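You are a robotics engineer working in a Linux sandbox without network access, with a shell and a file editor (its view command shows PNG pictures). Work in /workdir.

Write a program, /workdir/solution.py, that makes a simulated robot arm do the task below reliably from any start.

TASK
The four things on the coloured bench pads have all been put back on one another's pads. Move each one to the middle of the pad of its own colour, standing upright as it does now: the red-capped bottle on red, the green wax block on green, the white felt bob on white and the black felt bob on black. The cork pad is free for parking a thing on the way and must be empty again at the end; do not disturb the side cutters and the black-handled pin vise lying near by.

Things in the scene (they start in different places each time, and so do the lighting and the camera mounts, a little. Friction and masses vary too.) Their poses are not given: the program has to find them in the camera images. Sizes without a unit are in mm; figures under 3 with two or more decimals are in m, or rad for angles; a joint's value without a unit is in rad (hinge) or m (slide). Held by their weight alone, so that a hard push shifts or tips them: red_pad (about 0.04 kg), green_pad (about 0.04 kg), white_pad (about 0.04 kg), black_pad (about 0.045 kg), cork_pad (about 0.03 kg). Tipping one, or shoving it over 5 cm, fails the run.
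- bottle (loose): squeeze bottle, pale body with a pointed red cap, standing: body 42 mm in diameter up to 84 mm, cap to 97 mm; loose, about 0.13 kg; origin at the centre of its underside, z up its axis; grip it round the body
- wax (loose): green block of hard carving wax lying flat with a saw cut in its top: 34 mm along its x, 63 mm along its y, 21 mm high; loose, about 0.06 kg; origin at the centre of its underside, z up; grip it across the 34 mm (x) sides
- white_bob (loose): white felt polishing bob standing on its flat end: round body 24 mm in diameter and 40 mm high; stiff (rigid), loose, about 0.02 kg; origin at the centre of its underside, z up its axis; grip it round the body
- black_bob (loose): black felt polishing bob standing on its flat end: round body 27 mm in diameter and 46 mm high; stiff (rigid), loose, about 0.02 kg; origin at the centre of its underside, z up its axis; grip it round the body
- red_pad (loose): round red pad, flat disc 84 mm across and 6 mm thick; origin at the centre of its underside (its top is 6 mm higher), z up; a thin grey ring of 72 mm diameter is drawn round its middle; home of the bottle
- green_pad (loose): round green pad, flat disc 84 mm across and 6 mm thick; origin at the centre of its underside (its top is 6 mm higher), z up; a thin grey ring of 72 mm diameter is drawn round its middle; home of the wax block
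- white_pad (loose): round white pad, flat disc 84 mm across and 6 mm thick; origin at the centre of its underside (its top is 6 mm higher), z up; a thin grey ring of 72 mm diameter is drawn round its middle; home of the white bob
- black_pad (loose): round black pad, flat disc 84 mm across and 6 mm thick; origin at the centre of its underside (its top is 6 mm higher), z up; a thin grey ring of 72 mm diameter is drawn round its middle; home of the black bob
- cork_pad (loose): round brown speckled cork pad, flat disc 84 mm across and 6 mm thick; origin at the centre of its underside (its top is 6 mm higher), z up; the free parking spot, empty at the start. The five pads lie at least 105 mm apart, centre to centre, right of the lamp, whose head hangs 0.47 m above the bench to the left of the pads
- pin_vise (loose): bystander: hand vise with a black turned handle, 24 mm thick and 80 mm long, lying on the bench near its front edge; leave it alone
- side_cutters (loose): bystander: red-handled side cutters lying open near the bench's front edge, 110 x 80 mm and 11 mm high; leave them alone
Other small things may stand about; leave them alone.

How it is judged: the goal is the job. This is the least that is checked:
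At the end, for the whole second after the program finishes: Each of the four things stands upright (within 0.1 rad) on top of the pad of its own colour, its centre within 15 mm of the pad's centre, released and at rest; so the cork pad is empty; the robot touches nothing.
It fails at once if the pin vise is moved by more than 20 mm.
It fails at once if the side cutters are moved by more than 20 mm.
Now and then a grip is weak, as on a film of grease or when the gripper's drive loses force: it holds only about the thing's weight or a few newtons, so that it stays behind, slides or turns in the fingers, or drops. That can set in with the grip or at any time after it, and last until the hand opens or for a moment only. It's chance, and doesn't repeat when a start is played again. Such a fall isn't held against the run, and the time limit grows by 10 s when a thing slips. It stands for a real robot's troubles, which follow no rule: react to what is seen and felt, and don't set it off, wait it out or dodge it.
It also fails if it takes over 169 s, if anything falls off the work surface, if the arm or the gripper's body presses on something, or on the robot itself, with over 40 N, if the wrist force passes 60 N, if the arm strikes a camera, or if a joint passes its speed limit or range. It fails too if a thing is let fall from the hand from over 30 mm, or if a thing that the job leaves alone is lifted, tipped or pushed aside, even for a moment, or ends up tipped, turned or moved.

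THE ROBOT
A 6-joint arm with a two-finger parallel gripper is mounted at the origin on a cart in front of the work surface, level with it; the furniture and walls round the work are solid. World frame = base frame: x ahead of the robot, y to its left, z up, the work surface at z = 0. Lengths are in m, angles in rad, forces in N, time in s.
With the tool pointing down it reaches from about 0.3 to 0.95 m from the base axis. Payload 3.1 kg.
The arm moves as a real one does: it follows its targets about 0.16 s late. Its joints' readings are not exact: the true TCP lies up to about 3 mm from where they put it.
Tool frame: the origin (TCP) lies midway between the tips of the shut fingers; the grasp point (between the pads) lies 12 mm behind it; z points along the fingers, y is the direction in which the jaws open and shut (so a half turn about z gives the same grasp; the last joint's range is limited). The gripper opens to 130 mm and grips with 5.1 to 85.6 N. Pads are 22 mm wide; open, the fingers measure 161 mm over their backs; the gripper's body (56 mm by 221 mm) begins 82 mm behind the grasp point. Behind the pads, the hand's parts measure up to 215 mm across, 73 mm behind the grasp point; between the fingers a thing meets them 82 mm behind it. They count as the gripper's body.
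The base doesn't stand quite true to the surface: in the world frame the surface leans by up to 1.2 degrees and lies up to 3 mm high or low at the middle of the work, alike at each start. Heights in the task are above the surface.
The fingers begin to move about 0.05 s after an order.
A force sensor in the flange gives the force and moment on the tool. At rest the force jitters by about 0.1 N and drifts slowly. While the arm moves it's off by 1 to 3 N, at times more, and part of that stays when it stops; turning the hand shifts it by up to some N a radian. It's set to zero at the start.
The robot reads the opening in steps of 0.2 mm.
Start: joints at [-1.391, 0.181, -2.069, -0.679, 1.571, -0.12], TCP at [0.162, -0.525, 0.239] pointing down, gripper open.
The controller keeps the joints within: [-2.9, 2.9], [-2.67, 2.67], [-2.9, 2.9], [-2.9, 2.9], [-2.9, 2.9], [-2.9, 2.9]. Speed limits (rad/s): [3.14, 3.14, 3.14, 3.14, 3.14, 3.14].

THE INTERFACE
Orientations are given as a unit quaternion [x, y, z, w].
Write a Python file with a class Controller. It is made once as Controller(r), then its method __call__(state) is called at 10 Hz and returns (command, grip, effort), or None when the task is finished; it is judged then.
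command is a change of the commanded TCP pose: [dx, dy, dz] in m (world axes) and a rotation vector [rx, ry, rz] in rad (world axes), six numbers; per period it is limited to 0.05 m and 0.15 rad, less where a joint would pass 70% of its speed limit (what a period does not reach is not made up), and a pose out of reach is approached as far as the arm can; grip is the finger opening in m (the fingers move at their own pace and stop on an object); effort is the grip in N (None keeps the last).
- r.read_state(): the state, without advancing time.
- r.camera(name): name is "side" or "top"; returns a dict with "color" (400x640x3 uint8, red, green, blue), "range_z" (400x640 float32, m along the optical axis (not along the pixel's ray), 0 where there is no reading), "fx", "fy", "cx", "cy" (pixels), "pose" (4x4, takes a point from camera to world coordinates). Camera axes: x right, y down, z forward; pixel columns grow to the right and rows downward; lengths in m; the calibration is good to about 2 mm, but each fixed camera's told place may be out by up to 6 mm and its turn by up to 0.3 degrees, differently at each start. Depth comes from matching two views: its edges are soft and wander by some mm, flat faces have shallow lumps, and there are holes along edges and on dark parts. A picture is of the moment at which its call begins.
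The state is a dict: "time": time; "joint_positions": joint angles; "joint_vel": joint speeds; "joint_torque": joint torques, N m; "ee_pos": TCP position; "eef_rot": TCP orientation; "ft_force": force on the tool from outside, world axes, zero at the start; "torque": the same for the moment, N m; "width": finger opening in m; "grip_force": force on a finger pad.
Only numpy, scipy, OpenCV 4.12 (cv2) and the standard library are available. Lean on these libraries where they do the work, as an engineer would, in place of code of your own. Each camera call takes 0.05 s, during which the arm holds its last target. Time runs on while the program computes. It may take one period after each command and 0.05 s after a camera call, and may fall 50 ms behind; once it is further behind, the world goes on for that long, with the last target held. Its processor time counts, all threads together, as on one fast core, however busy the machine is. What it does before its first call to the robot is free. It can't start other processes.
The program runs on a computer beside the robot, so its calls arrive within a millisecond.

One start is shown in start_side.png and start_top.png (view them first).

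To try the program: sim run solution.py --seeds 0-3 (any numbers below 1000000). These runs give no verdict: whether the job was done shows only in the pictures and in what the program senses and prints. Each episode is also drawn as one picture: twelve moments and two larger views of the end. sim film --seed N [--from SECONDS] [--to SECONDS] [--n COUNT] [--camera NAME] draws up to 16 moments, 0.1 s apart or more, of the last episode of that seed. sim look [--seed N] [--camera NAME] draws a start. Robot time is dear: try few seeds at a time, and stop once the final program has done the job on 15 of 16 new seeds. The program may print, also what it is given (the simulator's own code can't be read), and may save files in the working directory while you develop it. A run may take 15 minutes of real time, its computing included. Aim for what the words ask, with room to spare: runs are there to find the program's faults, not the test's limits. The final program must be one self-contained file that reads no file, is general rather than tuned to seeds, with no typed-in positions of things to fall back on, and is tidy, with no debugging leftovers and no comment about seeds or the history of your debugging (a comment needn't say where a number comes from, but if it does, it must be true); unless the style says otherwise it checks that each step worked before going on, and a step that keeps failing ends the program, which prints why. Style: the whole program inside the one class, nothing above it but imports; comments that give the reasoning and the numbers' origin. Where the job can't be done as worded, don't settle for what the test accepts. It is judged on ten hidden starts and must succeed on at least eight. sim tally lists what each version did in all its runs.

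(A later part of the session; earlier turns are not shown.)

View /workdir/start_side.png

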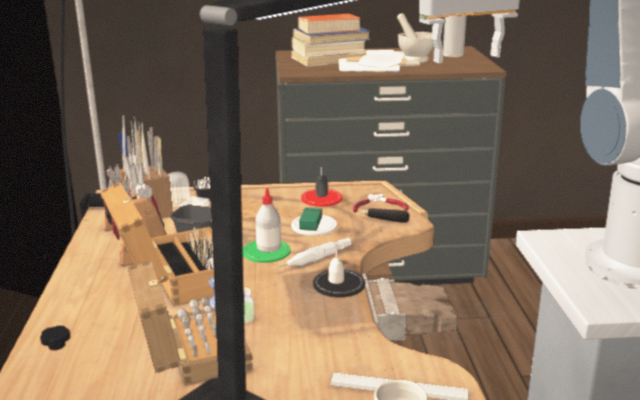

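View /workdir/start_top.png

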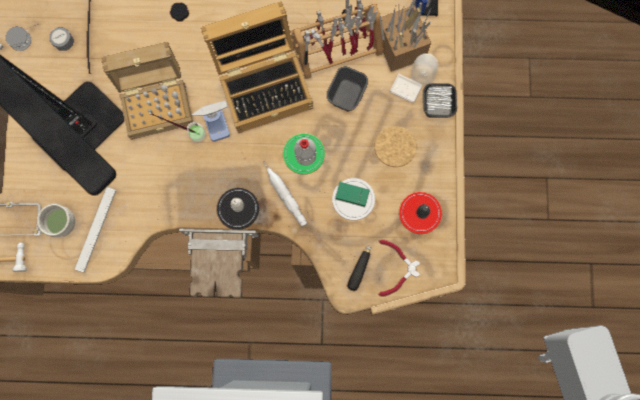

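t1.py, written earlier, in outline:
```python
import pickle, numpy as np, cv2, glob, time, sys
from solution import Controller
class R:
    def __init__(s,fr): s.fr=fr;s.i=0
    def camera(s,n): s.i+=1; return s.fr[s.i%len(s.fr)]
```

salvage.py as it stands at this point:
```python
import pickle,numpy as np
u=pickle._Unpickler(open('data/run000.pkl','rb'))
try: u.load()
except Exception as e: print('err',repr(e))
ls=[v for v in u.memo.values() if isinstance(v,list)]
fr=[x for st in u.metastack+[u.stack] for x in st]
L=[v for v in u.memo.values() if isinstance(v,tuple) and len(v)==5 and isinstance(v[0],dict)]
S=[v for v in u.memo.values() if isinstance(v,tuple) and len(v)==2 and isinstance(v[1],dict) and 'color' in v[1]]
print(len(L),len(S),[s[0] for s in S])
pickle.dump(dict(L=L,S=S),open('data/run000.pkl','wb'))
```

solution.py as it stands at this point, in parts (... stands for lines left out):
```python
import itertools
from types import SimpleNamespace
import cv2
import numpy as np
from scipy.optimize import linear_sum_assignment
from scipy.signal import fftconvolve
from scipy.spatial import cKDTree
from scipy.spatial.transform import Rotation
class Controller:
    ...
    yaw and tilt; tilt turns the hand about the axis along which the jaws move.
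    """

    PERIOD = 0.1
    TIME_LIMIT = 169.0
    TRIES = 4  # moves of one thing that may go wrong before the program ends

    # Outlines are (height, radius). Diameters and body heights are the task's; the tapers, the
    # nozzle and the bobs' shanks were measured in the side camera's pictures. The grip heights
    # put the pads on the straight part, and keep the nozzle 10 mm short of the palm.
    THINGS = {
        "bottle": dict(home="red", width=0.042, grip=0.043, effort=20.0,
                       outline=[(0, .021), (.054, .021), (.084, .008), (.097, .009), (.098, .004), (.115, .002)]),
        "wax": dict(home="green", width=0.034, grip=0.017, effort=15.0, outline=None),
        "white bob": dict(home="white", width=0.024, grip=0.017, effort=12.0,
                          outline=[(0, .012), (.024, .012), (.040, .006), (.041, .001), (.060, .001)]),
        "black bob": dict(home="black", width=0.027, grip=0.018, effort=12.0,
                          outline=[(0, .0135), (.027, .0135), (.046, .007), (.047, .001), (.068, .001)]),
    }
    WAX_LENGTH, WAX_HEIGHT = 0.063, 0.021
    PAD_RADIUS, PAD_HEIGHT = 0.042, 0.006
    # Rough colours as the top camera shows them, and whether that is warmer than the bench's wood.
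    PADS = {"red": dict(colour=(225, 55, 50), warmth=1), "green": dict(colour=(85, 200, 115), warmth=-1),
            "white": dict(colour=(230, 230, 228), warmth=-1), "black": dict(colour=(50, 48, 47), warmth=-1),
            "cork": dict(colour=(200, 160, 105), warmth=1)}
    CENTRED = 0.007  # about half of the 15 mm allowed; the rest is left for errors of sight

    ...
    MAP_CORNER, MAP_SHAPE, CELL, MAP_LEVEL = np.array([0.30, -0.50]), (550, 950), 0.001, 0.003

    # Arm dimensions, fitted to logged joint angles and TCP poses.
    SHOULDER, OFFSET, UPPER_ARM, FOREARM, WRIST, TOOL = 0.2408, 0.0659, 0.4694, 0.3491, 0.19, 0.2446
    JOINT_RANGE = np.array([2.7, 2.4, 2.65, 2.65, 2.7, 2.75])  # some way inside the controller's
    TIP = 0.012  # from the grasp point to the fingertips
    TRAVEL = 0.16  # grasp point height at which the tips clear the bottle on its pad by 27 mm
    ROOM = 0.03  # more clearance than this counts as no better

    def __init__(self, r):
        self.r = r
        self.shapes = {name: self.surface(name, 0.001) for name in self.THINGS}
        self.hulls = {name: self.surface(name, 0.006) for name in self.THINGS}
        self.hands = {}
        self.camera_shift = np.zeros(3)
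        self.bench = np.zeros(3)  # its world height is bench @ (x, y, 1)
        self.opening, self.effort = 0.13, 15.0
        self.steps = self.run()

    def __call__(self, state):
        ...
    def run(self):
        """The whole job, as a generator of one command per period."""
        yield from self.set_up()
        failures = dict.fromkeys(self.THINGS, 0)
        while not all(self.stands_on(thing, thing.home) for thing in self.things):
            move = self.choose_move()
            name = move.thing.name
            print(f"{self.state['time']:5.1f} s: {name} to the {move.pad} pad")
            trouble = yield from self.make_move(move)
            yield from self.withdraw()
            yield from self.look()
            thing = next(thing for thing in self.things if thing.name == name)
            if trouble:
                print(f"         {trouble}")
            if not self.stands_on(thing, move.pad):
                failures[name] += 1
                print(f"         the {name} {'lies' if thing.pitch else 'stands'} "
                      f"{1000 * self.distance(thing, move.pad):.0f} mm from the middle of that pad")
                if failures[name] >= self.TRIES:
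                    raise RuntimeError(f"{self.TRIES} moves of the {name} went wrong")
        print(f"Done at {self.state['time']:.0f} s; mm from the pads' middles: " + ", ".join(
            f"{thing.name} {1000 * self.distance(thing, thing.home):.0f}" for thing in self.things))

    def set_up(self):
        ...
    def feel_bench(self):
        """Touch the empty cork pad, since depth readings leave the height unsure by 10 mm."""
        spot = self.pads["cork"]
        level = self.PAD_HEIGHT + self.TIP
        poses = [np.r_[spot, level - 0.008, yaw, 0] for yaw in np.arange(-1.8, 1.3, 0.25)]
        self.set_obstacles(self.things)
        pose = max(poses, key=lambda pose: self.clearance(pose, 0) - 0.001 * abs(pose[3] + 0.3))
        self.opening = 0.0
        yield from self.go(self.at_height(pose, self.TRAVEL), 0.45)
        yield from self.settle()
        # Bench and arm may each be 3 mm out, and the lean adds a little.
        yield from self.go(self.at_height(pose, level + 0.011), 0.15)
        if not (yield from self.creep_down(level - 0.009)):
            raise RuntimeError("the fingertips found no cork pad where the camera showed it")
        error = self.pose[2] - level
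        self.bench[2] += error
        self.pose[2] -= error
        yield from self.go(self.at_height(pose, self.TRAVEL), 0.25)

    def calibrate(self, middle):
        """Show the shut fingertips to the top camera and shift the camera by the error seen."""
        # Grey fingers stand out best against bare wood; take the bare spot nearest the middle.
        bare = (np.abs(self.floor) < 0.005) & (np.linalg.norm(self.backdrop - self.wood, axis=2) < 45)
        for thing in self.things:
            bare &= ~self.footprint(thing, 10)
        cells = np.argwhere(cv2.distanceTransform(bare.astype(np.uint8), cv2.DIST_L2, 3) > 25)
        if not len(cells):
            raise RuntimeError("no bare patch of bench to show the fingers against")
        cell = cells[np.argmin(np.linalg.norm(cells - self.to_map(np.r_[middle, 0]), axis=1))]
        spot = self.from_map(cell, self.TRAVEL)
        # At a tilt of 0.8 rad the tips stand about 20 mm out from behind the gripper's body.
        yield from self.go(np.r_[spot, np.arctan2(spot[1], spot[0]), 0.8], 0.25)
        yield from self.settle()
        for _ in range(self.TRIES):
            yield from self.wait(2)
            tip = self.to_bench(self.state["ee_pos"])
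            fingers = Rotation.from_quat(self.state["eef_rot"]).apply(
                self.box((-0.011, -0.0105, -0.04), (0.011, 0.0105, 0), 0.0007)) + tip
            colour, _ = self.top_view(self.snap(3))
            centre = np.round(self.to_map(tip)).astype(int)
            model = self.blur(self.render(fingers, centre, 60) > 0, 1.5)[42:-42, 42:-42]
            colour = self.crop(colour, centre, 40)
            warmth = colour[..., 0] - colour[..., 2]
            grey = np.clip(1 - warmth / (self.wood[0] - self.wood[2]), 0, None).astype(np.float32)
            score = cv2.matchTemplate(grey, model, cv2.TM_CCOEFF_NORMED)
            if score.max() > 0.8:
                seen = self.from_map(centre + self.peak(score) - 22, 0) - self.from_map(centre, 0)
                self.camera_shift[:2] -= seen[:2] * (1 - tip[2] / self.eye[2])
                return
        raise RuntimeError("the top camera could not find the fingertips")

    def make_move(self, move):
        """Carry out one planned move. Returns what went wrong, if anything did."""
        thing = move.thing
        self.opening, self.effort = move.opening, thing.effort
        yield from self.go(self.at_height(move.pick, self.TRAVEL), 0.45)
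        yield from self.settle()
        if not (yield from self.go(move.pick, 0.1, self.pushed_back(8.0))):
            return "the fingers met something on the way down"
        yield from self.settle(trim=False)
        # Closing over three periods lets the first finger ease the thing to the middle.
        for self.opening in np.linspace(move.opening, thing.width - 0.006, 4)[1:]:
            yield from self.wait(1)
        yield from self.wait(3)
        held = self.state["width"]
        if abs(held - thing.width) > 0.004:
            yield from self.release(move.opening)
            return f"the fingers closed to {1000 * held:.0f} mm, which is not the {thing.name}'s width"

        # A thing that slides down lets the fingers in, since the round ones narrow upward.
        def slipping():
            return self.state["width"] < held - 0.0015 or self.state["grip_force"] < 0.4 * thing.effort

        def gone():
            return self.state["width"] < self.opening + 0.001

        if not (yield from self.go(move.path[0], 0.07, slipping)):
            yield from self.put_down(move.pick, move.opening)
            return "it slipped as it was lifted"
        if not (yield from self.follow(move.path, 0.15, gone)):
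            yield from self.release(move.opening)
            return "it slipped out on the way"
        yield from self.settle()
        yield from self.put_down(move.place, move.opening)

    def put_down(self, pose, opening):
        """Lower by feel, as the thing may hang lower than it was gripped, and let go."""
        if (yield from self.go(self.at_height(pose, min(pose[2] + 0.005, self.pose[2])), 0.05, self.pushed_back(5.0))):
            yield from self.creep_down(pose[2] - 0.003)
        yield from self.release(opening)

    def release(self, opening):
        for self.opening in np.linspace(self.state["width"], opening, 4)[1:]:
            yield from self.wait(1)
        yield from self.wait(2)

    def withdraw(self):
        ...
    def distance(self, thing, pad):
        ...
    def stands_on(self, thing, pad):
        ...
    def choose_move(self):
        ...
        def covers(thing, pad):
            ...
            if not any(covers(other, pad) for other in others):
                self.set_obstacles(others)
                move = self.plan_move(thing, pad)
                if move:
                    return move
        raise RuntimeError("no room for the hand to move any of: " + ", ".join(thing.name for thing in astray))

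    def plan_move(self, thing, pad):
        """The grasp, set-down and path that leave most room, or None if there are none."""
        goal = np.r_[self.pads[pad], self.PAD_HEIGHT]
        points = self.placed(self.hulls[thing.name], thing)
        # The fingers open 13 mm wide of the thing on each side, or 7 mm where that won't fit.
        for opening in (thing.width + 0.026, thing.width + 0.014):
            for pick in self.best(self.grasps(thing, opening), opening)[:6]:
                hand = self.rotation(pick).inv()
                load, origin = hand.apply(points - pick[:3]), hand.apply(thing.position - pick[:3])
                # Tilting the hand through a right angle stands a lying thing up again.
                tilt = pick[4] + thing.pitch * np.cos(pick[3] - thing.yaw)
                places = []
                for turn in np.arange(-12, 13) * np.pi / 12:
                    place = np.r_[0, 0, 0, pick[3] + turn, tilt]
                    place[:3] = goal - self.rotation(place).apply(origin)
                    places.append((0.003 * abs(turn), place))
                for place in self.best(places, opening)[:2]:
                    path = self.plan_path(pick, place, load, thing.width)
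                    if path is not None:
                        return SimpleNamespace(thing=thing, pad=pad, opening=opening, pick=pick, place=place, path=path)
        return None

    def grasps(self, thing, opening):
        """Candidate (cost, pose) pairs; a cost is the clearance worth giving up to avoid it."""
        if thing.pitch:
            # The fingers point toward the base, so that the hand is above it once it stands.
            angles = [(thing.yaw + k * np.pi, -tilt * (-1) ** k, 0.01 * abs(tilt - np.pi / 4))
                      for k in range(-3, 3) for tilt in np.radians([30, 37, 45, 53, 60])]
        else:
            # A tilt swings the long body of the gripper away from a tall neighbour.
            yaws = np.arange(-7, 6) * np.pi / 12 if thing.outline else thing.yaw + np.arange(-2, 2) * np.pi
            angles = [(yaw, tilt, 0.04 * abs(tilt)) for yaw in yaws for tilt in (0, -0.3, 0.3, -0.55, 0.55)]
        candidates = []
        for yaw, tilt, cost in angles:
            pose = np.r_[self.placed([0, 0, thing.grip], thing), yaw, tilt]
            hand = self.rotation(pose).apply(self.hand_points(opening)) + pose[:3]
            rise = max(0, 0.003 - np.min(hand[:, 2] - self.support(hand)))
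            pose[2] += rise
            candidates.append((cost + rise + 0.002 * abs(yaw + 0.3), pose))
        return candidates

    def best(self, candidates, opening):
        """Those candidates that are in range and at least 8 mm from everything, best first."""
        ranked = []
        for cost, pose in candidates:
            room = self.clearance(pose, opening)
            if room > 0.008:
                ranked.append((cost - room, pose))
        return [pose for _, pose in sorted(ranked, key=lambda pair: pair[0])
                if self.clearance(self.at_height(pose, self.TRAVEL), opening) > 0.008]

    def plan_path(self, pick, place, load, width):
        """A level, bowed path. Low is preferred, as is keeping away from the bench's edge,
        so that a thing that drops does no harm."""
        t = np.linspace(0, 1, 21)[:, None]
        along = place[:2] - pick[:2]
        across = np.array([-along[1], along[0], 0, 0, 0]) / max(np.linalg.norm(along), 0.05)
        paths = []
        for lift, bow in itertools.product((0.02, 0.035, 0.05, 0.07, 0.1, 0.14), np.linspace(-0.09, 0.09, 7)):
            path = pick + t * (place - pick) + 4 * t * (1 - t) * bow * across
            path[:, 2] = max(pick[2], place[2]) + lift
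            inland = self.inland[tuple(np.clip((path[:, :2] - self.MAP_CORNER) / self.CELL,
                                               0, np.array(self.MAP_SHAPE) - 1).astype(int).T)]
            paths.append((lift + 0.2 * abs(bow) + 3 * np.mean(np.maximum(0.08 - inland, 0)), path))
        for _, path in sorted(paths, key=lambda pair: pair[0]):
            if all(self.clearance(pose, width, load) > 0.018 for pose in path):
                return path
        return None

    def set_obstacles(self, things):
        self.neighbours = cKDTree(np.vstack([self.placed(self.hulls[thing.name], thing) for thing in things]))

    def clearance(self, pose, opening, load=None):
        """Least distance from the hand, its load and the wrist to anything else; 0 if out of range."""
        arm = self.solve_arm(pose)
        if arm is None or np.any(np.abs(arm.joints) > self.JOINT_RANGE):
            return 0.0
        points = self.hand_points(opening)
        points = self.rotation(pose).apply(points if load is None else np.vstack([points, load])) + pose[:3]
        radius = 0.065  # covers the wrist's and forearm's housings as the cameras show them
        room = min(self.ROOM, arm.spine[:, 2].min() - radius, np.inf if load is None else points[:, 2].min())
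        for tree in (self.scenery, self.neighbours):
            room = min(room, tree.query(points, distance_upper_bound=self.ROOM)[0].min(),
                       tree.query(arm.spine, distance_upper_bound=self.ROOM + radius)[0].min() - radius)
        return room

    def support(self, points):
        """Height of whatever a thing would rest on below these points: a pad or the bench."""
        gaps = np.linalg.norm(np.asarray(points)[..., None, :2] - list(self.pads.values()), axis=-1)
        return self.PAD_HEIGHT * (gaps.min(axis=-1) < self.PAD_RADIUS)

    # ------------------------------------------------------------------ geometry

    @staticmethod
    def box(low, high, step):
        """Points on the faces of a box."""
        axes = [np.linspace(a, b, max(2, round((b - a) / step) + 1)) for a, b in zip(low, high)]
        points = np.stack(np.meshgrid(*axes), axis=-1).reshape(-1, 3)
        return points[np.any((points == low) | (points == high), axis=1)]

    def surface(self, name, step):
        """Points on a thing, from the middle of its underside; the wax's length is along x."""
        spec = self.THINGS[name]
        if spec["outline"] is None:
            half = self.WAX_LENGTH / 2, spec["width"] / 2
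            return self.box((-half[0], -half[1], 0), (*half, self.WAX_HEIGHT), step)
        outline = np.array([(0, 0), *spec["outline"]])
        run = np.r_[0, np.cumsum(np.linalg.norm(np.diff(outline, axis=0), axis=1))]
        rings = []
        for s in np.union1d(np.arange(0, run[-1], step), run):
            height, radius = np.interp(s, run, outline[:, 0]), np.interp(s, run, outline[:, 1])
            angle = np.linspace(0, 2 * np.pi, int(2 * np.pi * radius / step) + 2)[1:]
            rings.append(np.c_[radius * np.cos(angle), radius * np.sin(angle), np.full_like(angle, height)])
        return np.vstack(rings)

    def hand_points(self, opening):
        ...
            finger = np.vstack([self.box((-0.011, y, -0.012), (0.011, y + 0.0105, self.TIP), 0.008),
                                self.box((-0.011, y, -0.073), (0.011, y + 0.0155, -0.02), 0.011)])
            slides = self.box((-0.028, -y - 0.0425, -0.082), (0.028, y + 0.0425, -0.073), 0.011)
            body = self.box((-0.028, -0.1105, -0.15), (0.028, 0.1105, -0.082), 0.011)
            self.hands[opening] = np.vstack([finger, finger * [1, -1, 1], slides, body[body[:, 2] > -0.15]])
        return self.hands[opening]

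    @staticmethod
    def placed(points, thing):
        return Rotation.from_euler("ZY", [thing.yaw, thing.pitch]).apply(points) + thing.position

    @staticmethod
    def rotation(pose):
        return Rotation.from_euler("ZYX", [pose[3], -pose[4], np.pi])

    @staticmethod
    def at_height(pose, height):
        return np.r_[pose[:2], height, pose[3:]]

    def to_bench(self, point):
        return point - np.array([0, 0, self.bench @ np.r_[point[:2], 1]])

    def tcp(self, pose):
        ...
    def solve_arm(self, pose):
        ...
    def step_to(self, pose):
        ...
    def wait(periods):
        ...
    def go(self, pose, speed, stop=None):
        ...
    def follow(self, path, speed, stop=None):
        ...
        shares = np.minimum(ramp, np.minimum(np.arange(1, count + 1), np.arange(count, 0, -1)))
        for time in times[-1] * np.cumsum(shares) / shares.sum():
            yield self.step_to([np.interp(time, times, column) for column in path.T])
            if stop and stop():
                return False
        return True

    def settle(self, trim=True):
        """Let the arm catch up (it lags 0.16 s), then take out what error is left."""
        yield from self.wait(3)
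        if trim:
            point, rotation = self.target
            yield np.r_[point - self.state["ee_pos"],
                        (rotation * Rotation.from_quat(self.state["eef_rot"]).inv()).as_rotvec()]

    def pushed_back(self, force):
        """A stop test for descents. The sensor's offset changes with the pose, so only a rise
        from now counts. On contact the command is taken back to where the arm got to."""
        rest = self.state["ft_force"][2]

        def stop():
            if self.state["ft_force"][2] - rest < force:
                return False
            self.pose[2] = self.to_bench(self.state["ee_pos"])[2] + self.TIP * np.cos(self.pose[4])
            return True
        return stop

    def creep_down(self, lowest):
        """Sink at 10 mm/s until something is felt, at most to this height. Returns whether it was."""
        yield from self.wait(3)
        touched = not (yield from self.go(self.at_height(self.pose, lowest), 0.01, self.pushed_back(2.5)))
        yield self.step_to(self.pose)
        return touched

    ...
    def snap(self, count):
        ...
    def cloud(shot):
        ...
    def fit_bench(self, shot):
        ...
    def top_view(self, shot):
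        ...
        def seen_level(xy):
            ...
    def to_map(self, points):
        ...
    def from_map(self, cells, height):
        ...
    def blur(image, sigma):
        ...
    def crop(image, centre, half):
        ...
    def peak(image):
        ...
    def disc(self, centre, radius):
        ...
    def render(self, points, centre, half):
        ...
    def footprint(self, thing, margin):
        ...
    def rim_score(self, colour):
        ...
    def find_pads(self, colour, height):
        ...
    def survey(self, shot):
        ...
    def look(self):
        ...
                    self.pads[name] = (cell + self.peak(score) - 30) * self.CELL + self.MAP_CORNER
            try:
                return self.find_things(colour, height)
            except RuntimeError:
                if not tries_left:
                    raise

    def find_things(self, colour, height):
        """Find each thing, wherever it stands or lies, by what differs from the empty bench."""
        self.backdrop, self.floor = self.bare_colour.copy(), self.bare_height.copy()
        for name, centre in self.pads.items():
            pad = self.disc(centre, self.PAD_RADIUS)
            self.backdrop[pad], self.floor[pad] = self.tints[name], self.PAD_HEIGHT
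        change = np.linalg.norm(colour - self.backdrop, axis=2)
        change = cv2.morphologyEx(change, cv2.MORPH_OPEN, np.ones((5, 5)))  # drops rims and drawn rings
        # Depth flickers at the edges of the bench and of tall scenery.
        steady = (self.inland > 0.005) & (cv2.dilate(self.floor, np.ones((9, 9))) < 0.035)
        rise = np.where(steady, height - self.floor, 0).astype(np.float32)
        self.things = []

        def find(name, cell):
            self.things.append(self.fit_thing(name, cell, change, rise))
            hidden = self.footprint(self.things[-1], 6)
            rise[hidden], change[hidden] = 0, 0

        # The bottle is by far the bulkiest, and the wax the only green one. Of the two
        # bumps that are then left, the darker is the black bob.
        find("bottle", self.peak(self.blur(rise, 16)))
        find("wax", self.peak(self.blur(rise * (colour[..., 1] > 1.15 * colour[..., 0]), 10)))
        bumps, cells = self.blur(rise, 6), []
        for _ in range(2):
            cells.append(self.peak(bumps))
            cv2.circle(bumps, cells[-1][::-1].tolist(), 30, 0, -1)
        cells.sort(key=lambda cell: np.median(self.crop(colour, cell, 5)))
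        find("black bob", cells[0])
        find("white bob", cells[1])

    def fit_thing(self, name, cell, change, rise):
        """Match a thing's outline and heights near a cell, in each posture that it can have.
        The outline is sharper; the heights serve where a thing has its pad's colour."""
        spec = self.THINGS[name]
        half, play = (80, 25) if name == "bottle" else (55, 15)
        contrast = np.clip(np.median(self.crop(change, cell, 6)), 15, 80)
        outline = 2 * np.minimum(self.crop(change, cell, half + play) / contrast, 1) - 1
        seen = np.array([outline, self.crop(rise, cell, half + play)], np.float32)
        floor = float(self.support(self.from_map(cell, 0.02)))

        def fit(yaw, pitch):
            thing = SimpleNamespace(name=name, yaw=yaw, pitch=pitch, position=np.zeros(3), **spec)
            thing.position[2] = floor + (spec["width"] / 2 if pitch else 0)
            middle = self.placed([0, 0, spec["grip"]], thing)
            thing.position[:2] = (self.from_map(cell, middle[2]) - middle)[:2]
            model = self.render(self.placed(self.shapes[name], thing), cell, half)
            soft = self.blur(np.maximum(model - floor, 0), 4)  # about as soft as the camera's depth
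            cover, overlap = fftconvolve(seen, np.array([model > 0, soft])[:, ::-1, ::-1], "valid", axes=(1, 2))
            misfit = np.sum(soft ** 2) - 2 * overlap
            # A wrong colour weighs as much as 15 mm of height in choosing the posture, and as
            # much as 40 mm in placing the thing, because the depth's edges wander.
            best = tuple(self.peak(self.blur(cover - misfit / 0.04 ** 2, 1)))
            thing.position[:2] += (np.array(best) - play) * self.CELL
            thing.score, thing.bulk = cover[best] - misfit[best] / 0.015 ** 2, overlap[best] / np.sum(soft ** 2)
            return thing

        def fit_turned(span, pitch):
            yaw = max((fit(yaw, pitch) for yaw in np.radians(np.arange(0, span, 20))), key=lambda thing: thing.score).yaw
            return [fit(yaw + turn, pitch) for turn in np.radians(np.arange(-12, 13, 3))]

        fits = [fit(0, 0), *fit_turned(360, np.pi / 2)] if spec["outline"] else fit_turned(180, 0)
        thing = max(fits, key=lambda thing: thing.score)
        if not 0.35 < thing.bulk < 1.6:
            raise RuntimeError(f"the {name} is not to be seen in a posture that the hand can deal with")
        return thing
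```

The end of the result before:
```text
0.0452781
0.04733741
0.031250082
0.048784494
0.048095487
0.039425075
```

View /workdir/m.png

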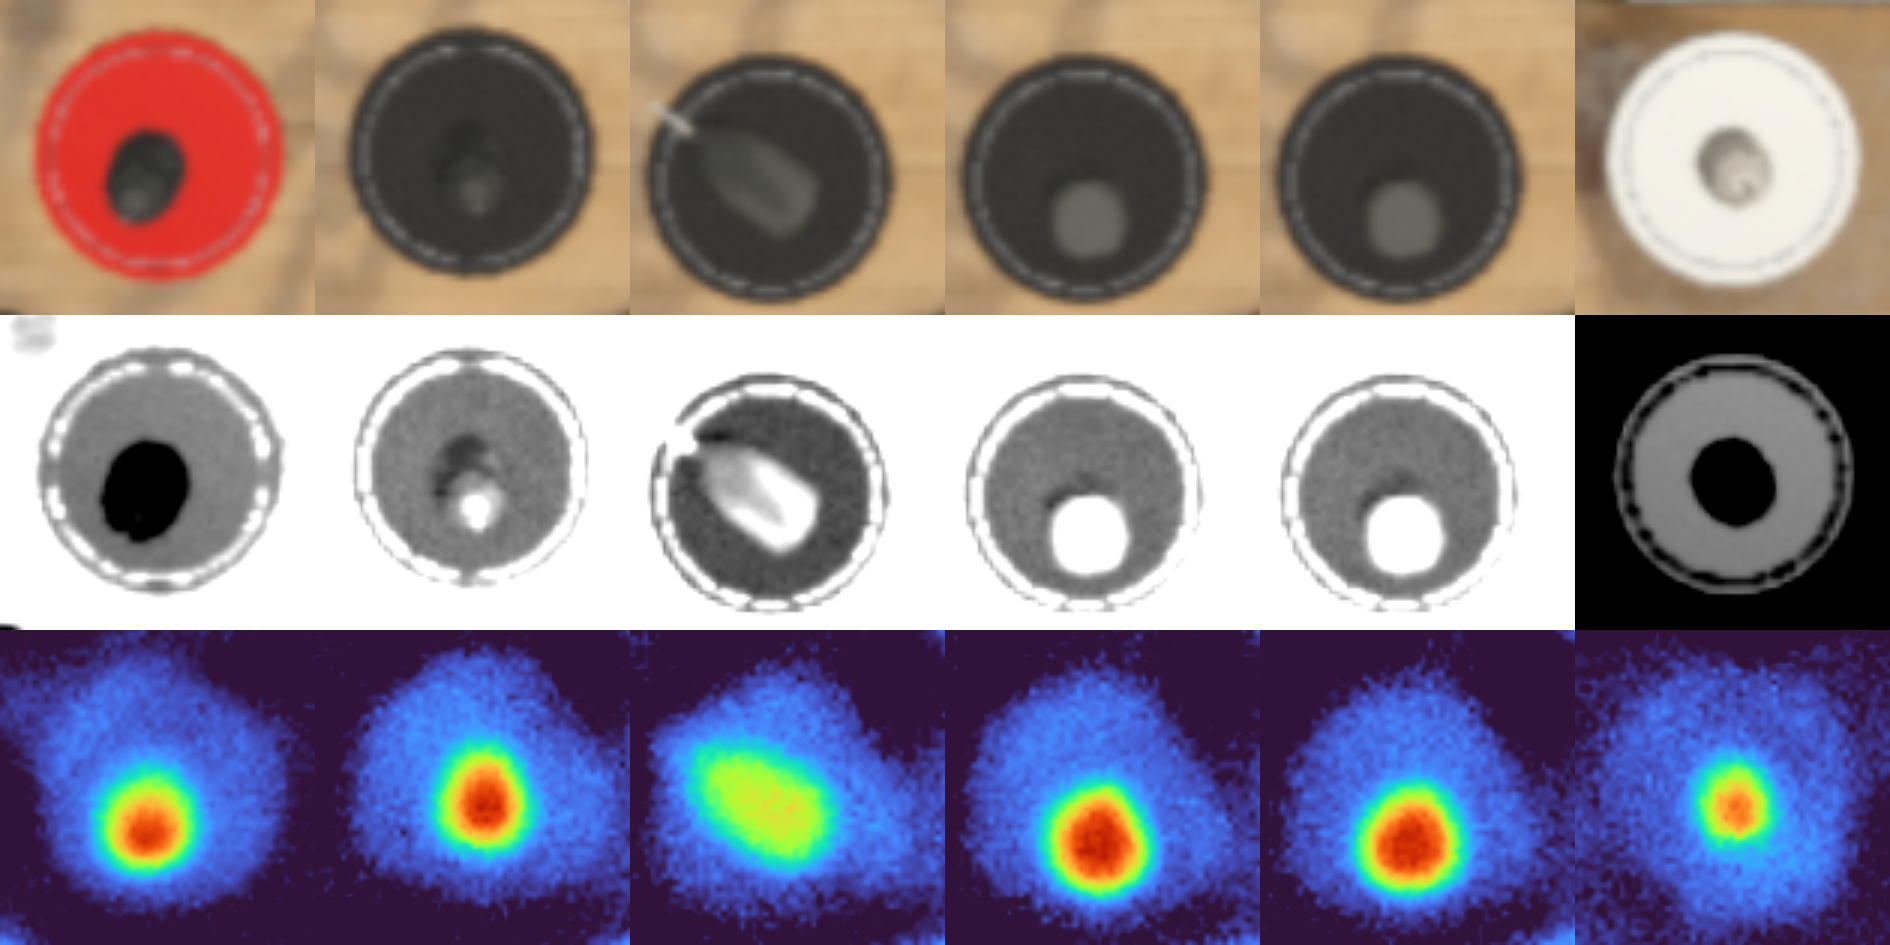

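```bash
cd /workdir; cat > ed3.py <<'E'
s=open('solution.py').read()
def between(a,b,new):
    global s
    i=s.index(a); j=s.index(b,i) if b else len(s); s=s[:i]+new+s[j:]
def rep(a,b):
    global s
    assert s.count(a)==1,(a,s.count(a)); s=s.replace(a,b)
between('    # Outlines are (height','    PAD_RADIUS, PAD',
'''    # Widths, body heights and heights are the task's. The outlines (height, radius) add the tapers,
    # the nozzle and the bobs' shanks, as measured in the side camera's pictures. The grip heights put
    # the pads on the straight part, and keep the nozzle 15 mm short of the palm.
    THINGS = {
        "bottle": dict(home="red", width=0.042, body=0.084, height=0.097, grip=0.048, effort=16.0,
                       outline=[(0, .021), (.054, .021), (.084, .008), (.097, .009), (.098, .004), (.115, .002)]),
        "wax": dict(home="green", width=0.034, length=0.063, height=0.021, grip=0.017, effort=15.0, outline=None),
        "white bob": dict(home="white", width=0.024, body=0.040, height=0.040, grip=0.017, effort=12.0,
                          outline=[(0, .012), (.024, .012), (.040, .006), (.041, .001), (.060, .001)]),
        "black bob": dict(home="black", width=0.027, body=0.046, height=0.046, grip=0.018, effort=12.0,
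                          outline=[(0, .0135), (.027, .0135), (.046, .007), (.047, .001), (.068, .001)]),
    }
    STANDING, LYING, UPSIDE_DOWN = 0.0, np.pi / 2, np.pi  # a thing's pitch
''')
rep('''        self.shapes = {name: self.surface(name, 0.001) for name in self.THINGS}
        self.hulls = {name: self.surface(name, 0.006) for name in self.THINGS}
''','''        # Shapes are matched to pictures; hulls are coarser and untapered, for keeping clear.
        self.shapes = {name: self.surface(spec, 0.001, tapered=True) for name, spec in self.THINGS.items()}
        self.hulls = {name: self.surface(spec, 0.006, tapered=False) for name, spec in self.THINGS.items()}
        self.toppled = set()
''')
between('    def surface(','        run = np.r_','''    def surface(self, spec, step, tapered):
        """Points on a thing, from the middle of its underside; the wax's length is along x."""
        half = spec["width"] / 2
        if spec["outline"] is None:
            return self.box((-spec["length"] / 2, -half, 0), (spec["length"] / 2, half, spec["height"]), step)
        outline = spec["outline"]
        if not tapered:
            outline = [(0, half), (spec["body"], half)] + [point for point in outline if point[0] >= spec["body"]]
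        outline = np.array([(0, 0), *outline])
''')
rep('''print(f"         the {name} {'lies' if thing.pitch else 'stands'} "''','''print(f"         the {name} is {'toppled' if thing.pitch else 'standing'} "''')
between('        yield from self.settle(trim=False)','    def release(','''        yield from self.settle()
        # Closing over three periods lets the first finger ease the thing to the middle. The jaws
        # are sent only 6 mm further, so that they don't snap at a thing that is falling out.
        for self.opening in np.linspace(move.opening, thing.width - 0.006, 4)[1:]:
            yield from self.wait(1)
        yield from self.wait(3)
        held = self.state["width"]
        if abs(held - thing.width) > 0.004:
            yield from self.release(move.opening)
            return f"the fingers closed to {1000 * held:.0f} mm, which is not the {thing.name}'s width"

        def gone():
            return self.state["width"] < held - 0.003

        def weak():
            return gone() or self.state["grip_force"] < 0.4 * thing.effort

        # While the thing is still over the place it came from, a weak grip is best made anew.
        if not ((yield from self.go(move.path[0], 0.08, weak)) and (yield from self.wait(4, weak))):
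            trouble = "it stayed behind or fell back" if gone() else "the grip lost its force"
            yield from self.put_down(move.pick, move.opening, gone)
            return trouble
        # Further on, the next safe place is the goal, and the path allows for sliding.
        if (yield from self.follow(move.path, 0.13, gone)):
            yield from self.settle()
        return (yield from self.put_down(move.place, move.opening, gone))

    def put_down(self, pose, opening, gone):
        """Lower by feel, as the thing may hang lower than it was gripped, and let go."""
        near, pushed = self.at_height(pose, min(pose[2] + 0.005, self.pose[2])), self.pushed_back(4.0)
        trouble = None
        if not gone() and (yield from self.go(near, 0.05, lambda: pushed() or gone())):
            yield from self.creep_down(pose[2] - 0.004)
        elif gone():
            trouble = "it slipped out of the fingers"
        else:
            trouble = f"it touched down {1000 * (self.pose[2] - pose[2]):.0f} mm early"
            yield self.step_to(self.pose)
        yield from self.release(opening)
        return trouble

''')
between('    def plan_move(','    def set_obstacles','''    def plan_move(self, thing, pad):
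        """The grasp, set-down and path that leave most room, or None if there are none."""
        points, middle = self.placed(self.hulls[thing.name], thing), self.placed([0, 0, thing.grip], thing)
        # One move turns a thing by a right angle at most: one that is upside down is laid flat first.
        goal = np.r_[self.pads[pad], self.PAD_HEIGHT + (thing.width / 2 if thing.pitch == self.UPSIDE_DOWN else thing.grip)]
        # The fingers open 13 mm wide of the thing on each side; in a tight spot less will do.
        for opening, margin in ((thing.width + 0.026, 0.01), (thing.width + 0.012, 0.004)):
            for pick in self.best(self.grasps(thing, opening), opening, margin)[:6]:
                hand = self.rotation(pick).inv()
                tilt = pick[4] - np.sign(pick[4]) * np.pi / 2 if thing.pitch else pick[4]
                places = []
                for turn in np.arange(-12, 13) * np.pi / 12:
                    place = np.r_[0, 0, 0, pick[3] + turn, tilt]
                    place[:3] = goal - self.rotation(place).apply(hand.apply(middle - pick[:3]))
                    if self.tip_room(place, opening) > 0:
                        places.append((0.003 * abs(turn), place))
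                for place in self.best(places, opening, margin)[:2]:
                    path = self.plan_path(thing, pick, place, hand.apply(points - pick[:3]))
                    if path is not None:
                        return SimpleNamespace(thing=thing, pad=pad, opening=opening, pick=pick, place=place, path=path)
        return None

    def grasps(self, thing, opening):
        """Candidate (cost, pose) pairs; a cost is the clearance worth giving up to avoid it."""
        yaws, slants = np.arange(-7, 6) * np.pi / 12, np.radians([30, 37, 45, 53, 60])
        if thing.pitch == self.LYING:
            # The fingers point toward the base, so that the hand is above it once it stands.
            angles = [(thing.yaw + k * np.pi, -tilt * (-1) ** k) for k in range(-3, 3) for tilt in slants]
        elif thing.pitch == self.UPSIDE_DOWN:
            angles = itertools.product(yaws, (-np.pi / 4, np.pi / 4))
        else:
            # A tilt swings the long body of the gripper away from a tall neighbour.
            angles = itertools.product(yaws if thing.outline else thing.yaw + np.arange(-2, 2) * np.pi,
                                       (0, -0.3, 0.3, -0.55, 0.55))
        candidates = []
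        for yaw, tilt in angles:
            pose = np.r_[self.placed([0, 0, thing.grip], thing), yaw, tilt]
            rise = max(0, 0.003 - self.tip_room(pose, opening))
            pose[2] += rise
            slant = 0.01 * abs(abs(tilt) - np.pi / 4) if thing.pitch else 0.04 * abs(tilt)
            candidates.append((slant + rise + 0.002 * abs(yaw - self.EASY_YAW), pose))
        return candidates

    def best(self, candidates, opening, margin):
        """Those candidates that are in range and clear of everything by a margin, best first."""
        ranked = []
        for cost, pose in candidates:
            room = self.clearance(pose, opening)
            if room > margin:
                ranked.append((cost - room, pose))
        return [pose for _, pose in sorted(ranked, key=lambda pair: pair[0])
                if self.clearance(self.at_height(pose, self.TRAVEL), opening) > margin]

    def plan_path(self, thing, pick, place, load):
        """A level, bowed path, as low and as far from the bench's edge as may be, so that a fall
        does little harm. Sliding can't be felt until the thing is out of the fingers, so the path
        is also clear, by 10 mm instead of 18, for a thing that hangs by its very top."""
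        sag = thing.height - thing.grip + self.TIP - 0.008
        t = np.linspace(0, 1, 21)[:, None]
        along = place[:2] - pick[:2]
        across = np.array([-along[1], along[0], 0, 0, 0]) / max(np.linalg.norm(along), 0.05)
        paths = []
        for lift, bow in itertools.product(sag + 0.013 + np.array([0, .01, .02, .035, .05, .08, .12]), np.linspace(-0.09, 0.09, 7)):
            path = pick + t * (place - pick) + 4 * t * (1 - t) * bow * across
            path[:, 2] = max(pick[2], place[2]) + lift
            cells = np.clip((path[:, :2] - self.MAP_CORNER) / self.CELL, 0, np.array(self.MAP_SHAPE) - 1).astype(int)
            paths.append((lift + 0.2 * abs(bow) + 3 * np.mean(np.maximum(0.08 - self.inland[tuple(cells.T)], 0)), path))

        def clear(pose):
            points = self.rotation(pose).apply(load) + pose[:3]
            return self.clearance(pose, thing.width, np.vstack([points, points - [0, 0, sag]])) > 0.018

        return next((path for _, path in sorted(paths, key=lambda pair: pair[0]) if all(map(clear, path))), None)

''')
rep('''        points = self.hand_points(opening)
        points = self.rotation(pose).apply(points if load is None else np.vstack([points, load])) + pose[:3]
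''','''        points = self.rotation(pose).apply(self.hand_points(opening)) + pose[:3]
''')
rep('''        room = min(self.ROOM, arm.spine[:, 2].min() - radius, np.inf if load is None else points[:, 2].min())
''','''        room = min(self.ROOM, arm.spine[:, 2].min() - radius)
        if load is not None:
            points, room = np.vstack([points, load]), min(room, load[:, 2].min())
''')
rep('''    def support(self, points):''','''    def tip_room(self, pose, opening):
        """Height of the hand's lowest part over the bench or the pad below it."""
        points = self.rotation(pose).apply(self.hand_points(opening)) + pose[:3]
        return np.min(points[:, 2] - self.support(points))

    def support(self, points):''')
rep("    ROOM = 0.03","    EASY_YAW = -0.3  # puts the last joint near the middle of its range over the bench\n    ROOM = 0.03")
rep("abs(pose[3] + 0.3)","abs(pose[3] - self.EASY_YAW)")
between('''    @staticmethod
    def wait(''','    def go(','''    @staticmethod
    def wait(periods, stop=None):
        """Hold still. Returns False if stop() cut it short."""
        for _ in range(periods):
            yield np.zeros(6)
            if stop and stop():
                return False
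        return True

''')
between('    def settle(','    def pushed_back','''    def settle(self):
        """Let the arm come to rest, then take out what error is left in its pose."""
        yield from self.wait(3)
        if not (yield from self.wait(8, lambda: np.abs(self.state["joint_vel"]).max() < 0.008)):
            point, rotation = self.target
            yield np.r_[point - self.state["ee_pos"],
                        (rotation * Rotation.from_quat(self.state["eef_rot"]).inv()).as_rotvec()]

''')
rep('''Returns whether it was."""
        yield from self.wait(3)''','''Returns whether it was."""
        yield from self.settle()''')
between('    def find_things(',None,'''    def find_things(self, colour, height):
        """Find each thing, wherever it stands or lies, by what differs from the empty bench."""
        self.backdrop, self.floor = self.bare_colour.copy(), self.bare_height.copy()
        for name, centre in self.pads.items():
            pad = self.disc(centre, self.PAD_RADIUS)
            self.backdrop[pad], self.floor[pad] = self.tints[name], self.PAD_HEIGHT
            if name != "cork":
                self.backdrop[self.disc(centre, 0.037) & ~self.disc(centre, 0.035)] = 150  # the grey ring
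        # Depth flickers at the edges of the bench and of tall scenery.
        steady = (self.inland > 0.005) & (cv2.dilate(self.floor, np.ones((9, 9))) < 0.035)
        rise = np.where(steady, height - self.floor, 0).astype(np.float32)
        colour = colour.copy()
        self.things = []

        def find(name, cell):
            self.things.append(self.fit_thing(name, cell, colour, rise))
            hidden = self.footprint(self.things[-1], 6)
            rise[hidden], colour[hidden] = 0, self.backdrop[hidden]

        # The bottle is by far the bulkiest, and the wax the only green one. Of the two
        # bumps that are then left, the darker is the black bob.
        find("bottle", self.peak(self.blur(rise, 16)))
        find("wax", self.peak(self.blur(rise * (colour[..., 1] > 1.15 * colour[..., 0]), 10)))
        bumps, cells = self.blur(rise, 6), []
        for _ in range(2):
            cells.append(self.peak(bumps))
            cv2.circle(bumps, cells[-1][::-1].tolist(), 30, 0, -1)
        cells.sort(key=lambda cell: np.median(self.crop(colour, cell, 5)))
        find("black bob", cells[0])
        find("white bob", cells[1])

    def outline_evidence(self, colour, cell, half):
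        """Round a cell that shows a thing: 1 where the colour is not the empty bench's, -1 where
        it is, and 0 where the thing would look like the bench anyway."""
        # Edges and rings are blurred over about 3 mm, so any colour that near counts as the bench's.
        backdrop, near = self.crop(self.backdrop, cell, half), cv2.getStructuringElement(cv2.MORPH_ELLIPSE, (7, 7))
        low, high = cv2.erode(backdrop, near), cv2.dilate(backdrop, near)

        def oddness(colour):
            return np.linalg.norm(colour - np.clip(colour, low, high), axis=2)

        expected = oddness(np.median(self.crop(colour, cell, 6), axis=(0, 1)))
        contrast = np.clip(expected, 12, 80)
        odd = np.minimum(oddness(self.crop(colour, cell, half)) / contrast, 1)
        return odd - (1 - odd) * np.minimum(expected / 30, 1)

    def fit_thing(self, name, cell, colour, rise):
        """Match a thing's outline and heights near a cell, in each posture that it can have."""
        spec = self.THINGS[name]
        half, play = (80, 25) if name == "bottle" else (55, 15)
        seen = np.array([self.outline_evidence(colour, cell, half + play), self.crop(rise, cell, half + play)], np.float32)
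        floor = float(self.support(self.from_map(cell, 0.02)))

        def fit(yaw, pitch):
            thing = SimpleNamespace(name=name, yaw=yaw, pitch=pitch, position=np.zeros(3), **spec)
            thing.position[2] = floor + {self.STANDING: 0, self.LYING: thing.width / 2, self.UPSIDE_DOWN: thing.height}[pitch]
            middle = self.placed([0, 0, thing.grip], thing)
            thing.position[:2] = (self.from_map(cell, middle[2]) - middle)[:2]
            model = self.render(self.placed(self.shapes[name], thing), cell, half)
            soft = self.blur(np.maximum(model - floor, 0), self.SOFT)  # about as soft as the camera's depth
            cover, overlap = fftconvolve(seen, np.array([model > 0, soft])[:, ::-1, ::-1], "valid", axes=(1, 2))
            thing_fit = 2 * overlap - np.sum(soft ** 2)
            # The outline is sharp and the depth's edges wander, so it takes 30 mm of height to
            # weigh as much as one cell of the wrong colour.
            score = self.blur(cover + thing_fit / 0.03 ** 2, 1)
            best = tuple(self.peak(score))
            thing.position[:2] += (np.array(best) - play) * self.CELL
            thing.score, thing.height_score, thing.bulk = score[best], thing_fit.max(), overlap[best] / np.sum(soft ** 2)
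            return thing

        def best_of(fits):
            return max(fits, key=lambda thing: thing.score)

        def fit_turned(span, pitch):
            coarse = [fit(yaw, pitch) for yaw in np.radians(np.arange(0, span, 20))]
            self.dbg[name]['turn'] = [round(t.score) for t in coarse]
            yaw = best_of(coarse).yaw
            return best_of(fit(yaw + turn, pitch) for turn in np.radians(np.arange(-12, 13, 3)))

        self.dbg[name] = {}
        if not spec["outline"]:
            thing = fit_turned(180, self.STANDING)
        else:
            # Heights tell standing from lying even on a pad of the thing's own colour. Only one that
            # has been seen lying can have come to stand on its head.
            pitches = (self.STANDING, self.UPSIDE_DOWN) if name in self.toppled else (self.STANDING,)
            fits = best_of(fit(0, pitch) for pitch in pitches), fit_turned(360, self.LYING)
            self.dbg[name]['fits'] = [(round(t.score), round(t.height_score * 1e4), round(t.bulk, 2)) for t in (fit(0, 0), fit(0, np.pi), fits[1])]
            thing = max(fits, key=lambda thing: thing.height_score)
            if thing.pitch:
                self.toppled.add(name)
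        if not 0.35 < thing.bulk < 1.6:
            raise RuntimeError(f"the {name} is not to be seen in a posture that the hand can deal with")
        return thing
''')
rep("    ROOM = 0.03","    SOFT = 5; dbg = {}\n    ROOM = 0.03")
open('solution.py','w').write(s)
E
python3 ed3.py
cat > t6.py <<'E'
from t1 import *
d=pickle.load(open('data/run000.pkl','rb'));S=[s for s in d['S'] if not isinstance(s[0],dict)]
for soft in (4,5,6):
  print('soft',soft);Controller.SOFT=soft
  c=Controller(None);c.seen_bench=c.fit_bench(S[0][1]);c.survey(S[0][1]);T=[]
  for k in (0,5,7,8,9,10):
    c.snap=lambda n:S[k][1]
    for _ in c.look():pass
    print(k,[(t.name,round(t.pitch,1),round(1000*c.distance(t,t.home)),[tuple(map(float,x)) for x in c.dbg[t.name].get('fits',[])]) for t in c.things if t.outline])
    if k==8: print(c.dbg['black bob']['turn'])
    T.append(cv2.resize(draw(c,S[k][1])[260:840,180:1200],None,fx=.65,fy=.65,interpolation=cv2.INTER_AREA))
cv2.imwrite('m.png',np.vstack([np.hstack(T[i:i+3]) for i in range(0,6,3)]))
E
python3 t6.py
```

View /workdir/m.png

```text
soft 4
0 [('bottle', 0.0, 215, [(10505.0, 82081.0, 1.0), (8594.0, 65284.0, 0.699999988079071), (7122.0, 56725.0, 1.1399999856948853)]), ('black bob', 0.0, 210, [(1304.0, 6528.0, 0.8899999856948853), (1167.0, 5514.0, 0.7099999785423279), (918.0, 5337.0, 0.9700000286102295)]), ('white bob', 0.0, 215, [(834.0, 4061.0, 0.949999988079071), (792.0, 3776.0, 0.7900000214576721), (488.0, 3648.0, 1.0700000524520874)])]
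5 [('bottle', 0.0, 215, [(10528.0, 82341.0, 1.0), (8701.0, 66213.0, 0.699999988079071), (7216.0, 57584.0, 1.149999976158142)]), ('black bob', 0.0, 209, [(1320.0, 6615.0, 0.8999999761581421), (1189.0, 5614.0, 0.7099999785423279), (914.0, 5354.0, 0.9599999785423279)]), ('white bob', 0.0, 3, [(698.0, 3362.0, 0.8700000047683716), (626.0, 2876.0, 0.699999988079071), (535.0, 3074.0, 0.9700000286102295)])]
7 [('bottle', 0.0, 144, [(11279.0, 85388.0, 1.0299999713897705), (9534.0, 69713.0, 0.7200000286102295), (7076.0, 55569.0, 1.1399999856948853)]), ('black bob', 0.0, 4, [(1552.0, 7467.0, 0.9700000286102295), (1505.0, 6910.0, 0.7799999713897705), (1950.0, 6413.0, 1.059999942779541)]), ('white bob', 0.0, 2, [(749.0, 3389.0, 0.8700000047683716), (669.0, 2882.0, 0.7099999785423279), (600.0, 3005.0, 0.9599999785423279)])]
8 [('bottle', 0.0, 144, [(11436.0, 86266.0, 1.0299999713897705), (9658.0, 70844.0, 0.7200000286102295), (7251.0, 56136.0, 1.1399999856948853)]), ('black bob', 1.6, 29, [(990.0, 3680.0, 0.7200000286102295), (882.0, 2742.0, 0.6100000143051147), (1560.0, 5260.0, 0.9700000286102295)]), ('white bob', 0.0, 3, [(806.0, 4296.0, 0.9599999785423279), (755.0, 4078.0, 0.7900000214576721), (654.0, 3866.0, 1.100000023841858)])]
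[1505, 1524, 1548, 1539, 1491, 1423, 1393, 1403, 1430, 1471, 1503, 1547, 1538, 1482, 1422, 1438, 1453, 1465]
9 [('bottle', 0.0, 144, [(10570.0, 78981.0, 0.9900000095367432), (8308.0, 58673.0, 0.6800000071525574), (6569.0, 51160.0, 1.090000033378601)]), ('black bob', 3.1, 5, [(1390.0, 9660.0, 1.1100000143051147), (1394.0, 9844.0, 0.8999999761581421), (1341.0, 8231.0, 1.2200000286102295)]), ('white bob', 0.0, 3, [(748.0, 3846.0, 0.9200000166893005), (686.0, 3477.0, 0.75), (572.0, 3424.0, 1.0299999713897705)])]
10 [('bottle', 0.0, 2, [(10685.0, 81375.0, 0.9800000190734863), (8285.0, 60315.0, 0.6700000166893005), (6992.0, 57713.0, 1.1699999570846558)]), ('black bob', 0.0, 3, [(1352.0, 9297.0, 1.0800000429153442), (1337.0, 9339.0, 0.8799999952316284), (1274.0, 7688.0, 1.1699999570846558)]), ('white bob', 0.0, 2, [(747.0, 3495.0, 0.8899999856948853), (681.0, 3026.0, 0.7200000286102295), (576.0, 3152.0, 0.9800000190734863)])]
soft 5
0 [('bottle', 0.0, 215, [(10529.0, 82270.0, 1.0299999713897705), (8875.0, 67811.0, 0.7099999785423279), (7146.0, 56988.0, 1.1699999570846558)]), ('black bob', 0.0, 210, [(1318.0, 6611.0, 0.9300000071525574), (1203.0, 5805.0, 0.7400000095367432), (921.0, 5368.0, 1.0099999904632568)]), ('white bob', 0.0, 215, [(840.0, 4102.0, 1.0199999809265137), (810.0, 3923.0, 0.8299999833106995), (486.0, 3623.0, 1.1200000047683716)])]
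5 [('bottle', 0.0, 215, [(10569.0, 82695.0, 1.0299999713897705), (8996.0, 68932.0, 0.7200000286102295), (7247.0, 57920.0, 1.1799999475479126)]), ('black bob', 0.0, 210, [(1332.0, 6689.0, 0.9399999976158142), (1224.0, 5902.0, 0.75), (918.0, 5382.0, 0.9900000095367432)]), ('white bob', 0.0, 3, [(708.0, 3439.0, 0.9300000071525574), (650.0, 3078.0, 0.75), (537.0, 3085.0, 1.0199999809265137)])]
7 [('bottle', 0.0, 144, [(11285.0, 85398.0, 1.059999942779541), (9804.0, 72132.0, 0.7400000095367432), (7112.0, 55944.0, 1.1699999570846558)]), ('black bob', 0.0, 5, [(1562.0, 7538.0, 1.0299999713897705), (1534.0, 7165.0, 0.8199999928474426), (1951.0, 6411.0, 1.100000023841858)]), ('white bob', 0.0, 2, [(756.0, 3450.0, 0.9300000071525574), (690.0, 3069.0, 0.7400000095367432), (602.0, 3023.0, 1.0099999904632568)])]
8 [('bottle', 0.0, 144, [(11441.0, 86266.0, 1.059999942779541), (9931.0, 73253.0, 0.7400000095367432), (7289.0, 56519.0, 1.1699999570846558)]), ('black bob', 1.6, 19, [(1039.0, 4133.0, 0.7699999809265137), (954.0, 3379.0, 0.6399999856948853), (1570.0, 5421.0, 0.9800000190734863)]), ('white bob', 0.0, 2, [(813.0, 4344.0, 1.0299999713897705), (775.0, 4236.0, 0.8399999737739563), (653.0, 3860.0, 1.159999966621399)])]
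[1528, 1542, 1560, 1547, 1501, 1438, 1414, 1427, 1454, 1494, 1521, 1561, 1546, 1493, 1439, 1461, 1478, 1490]
9 [('bottle', 0.0, 144, [(10592.0, 79130.0, 1.0199999809265137), (8628.0, 61552.0, 0.699999988079071), (6611.0, 51610.0, 1.1200000047683716)]), ('black bob', 3.1, 5, [(1391.0, 9648.0, 1.1699999570846558), (1409.0, 9950.0, 0.9399999976158142), (1335.0, 8160.0, 1.2699999809265137)]), ('white bob', 0.0, 3, [(755.0, 3895.0, 0.9900000095367432), (705.0, 3642.0, 0.800000011920929), (572.0, 3421.0, 1.0800000429153442)])]
10 [('bottle', 0.0, 2, [(10702.0, 81475.0, 1.0), (8583.0, 62914.0, 0.6899999976158142), (7014.0, 57891.0, 1.2000000476837158)]), ('black bob', 3.1, 4, [(1354.0, 9295.0, 1.149999976158142), (1354.0, 9468.0, 0.9200000166893005), (1272.0, 7646.0, 1.2200000286102295)]), ('white bob', 0.0, 1, [(755.0, 3560.0, 0.949999988079071), (703.0, 3221.0, 0.7699999809265137), (578.0, 3168.0, 1.0299999713897705)])]
soft 6
0 [('bottle', 0.0, 215, [(10509.0, 82054.0, 1.059999942779541), (9091.0, 69747.0, 0.7300000190734863), (7142.0, 56988.0, 1.2000000476837158)]), ('black bob', 0.0, 210, [(1322.0, 6600.0, 0.9900000095367432), (1227.0, 5984.0, 0.7699999809265137), (918.0, 5344.0, 1.0499999523162842)]), ('white bob', 0.0, 215, [(837.0, 4070.0, 1.090000033378601), (817.0, 3985.0, 0.8799999952316284), (479.0, 3553.0, 1.1699999570846558)])]
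5 [('bottle', 0.0, 215, [(10566.0, 82634.0, 1.059999942779541), (9232.0, 71043.0, 0.7400000095367432), (7250.0, 58069.0, 1.2200000286102295)]), ('black bob', 0.0, 210, [(1335.0, 6670.0, 1.0), (1246.0, 6074.0, 0.7799999713897705), (916.0, 5349.0, 1.0299999713897705)]), ('white bob', 0.0, 2, [(710.0, 3445.0, 0.9800000190734863), (665.0, 3195.0, 0.7900000214576721), (535.0, 3055.0, 1.0700000524520874)])]
7 [('bottle', 0.0, 144, [(11246.0, 84999.0, 1.090000033378601), (10011.0, 74012.0, 0.7599999904632568), (7121.0, 56089.0, 1.2000000476837158)]), ('black bob', 0.0, 5, [(1560.0, 7510.0, 1.090000033378601), (1550.0, 7300.0, 0.8700000047683716), (1946.0, 6347.0, 1.149999976158142)]), ('white bob', 0.0, 2, [(756.0, 3443.0, 0.9900000095367432), (703.0, 3176.0, 0.7900000214576721), (601.0, 3000.0, 1.059999942779541)])]
8 [('bottle', 0.0, 144, [(11398.0, 85840.0, 1.100000023841858), (10132.0, 75019.0, 0.7599999904632568), (7297.0, 56658.0, 1.2100000381469727)]), ('black bob', 1.6, 20, [(1080.0, 4502.0, 0.8299999833106995), (1015.0, 3925.0, 0.6800000071525574), (1579.0, 5428.0, 1.0099999904632568)]), ('white bob', 0.0, 2, [(813.0, 4315.0, 1.100000023841858), (785.0, 4305.0, 0.8899999856948853), (648.0, 3811.0, 1.2200000286102295)])]
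[1547, 1556, 1567, 1550, 1507, 1448, 1430, 1446, 1473, 1513, 1535, 1571, 1549, 1498, 1451, 1479, 1499, 1511]
9 [('bottle', 0.0, 143, [(10570.0, 78872.0, 1.0499999523162842), (8883.0, 63807.0, 0.7200000286102295), (6635.0, 51831.0, 1.149999976158142)]), ('black bob', 3.1, 5, [(1379.0, 9525.0, 1.25), (1410.0, 9931.0, 0.9900000095367432), (1323.0, 8025.0, 1.3300000429153442)]), ('white bob', 0.0, 3, [(753.0, 3873.0, 1.059999942779541), (716.0, 3723.0, 0.8500000238418579), (568.0, 3375.0, 1.1299999952316284)])]
10 [('bottle', 0.0, 2, [(10676.0, 81183.0, 1.0299999713897705), (8817.0, 65032.0, 0.7099999785423279), (6955.0, 55899.0, 1.190000057220459)]), ('black bob', 3.1, 4, [(1343.0, 9186.0, 1.2200000286102295), (1357.0, 9474.0, 0.9700000286102295), (1263.0, 7541.0, 1.2699999809265137)]), ('white bob', 0.0, 1, [(756.0, 3558.0, 1.0099999904632568), (716.0, 3336.0, 0.8100000023841858), (576.0, 3121.0, 1.0700000524520874)])]
```

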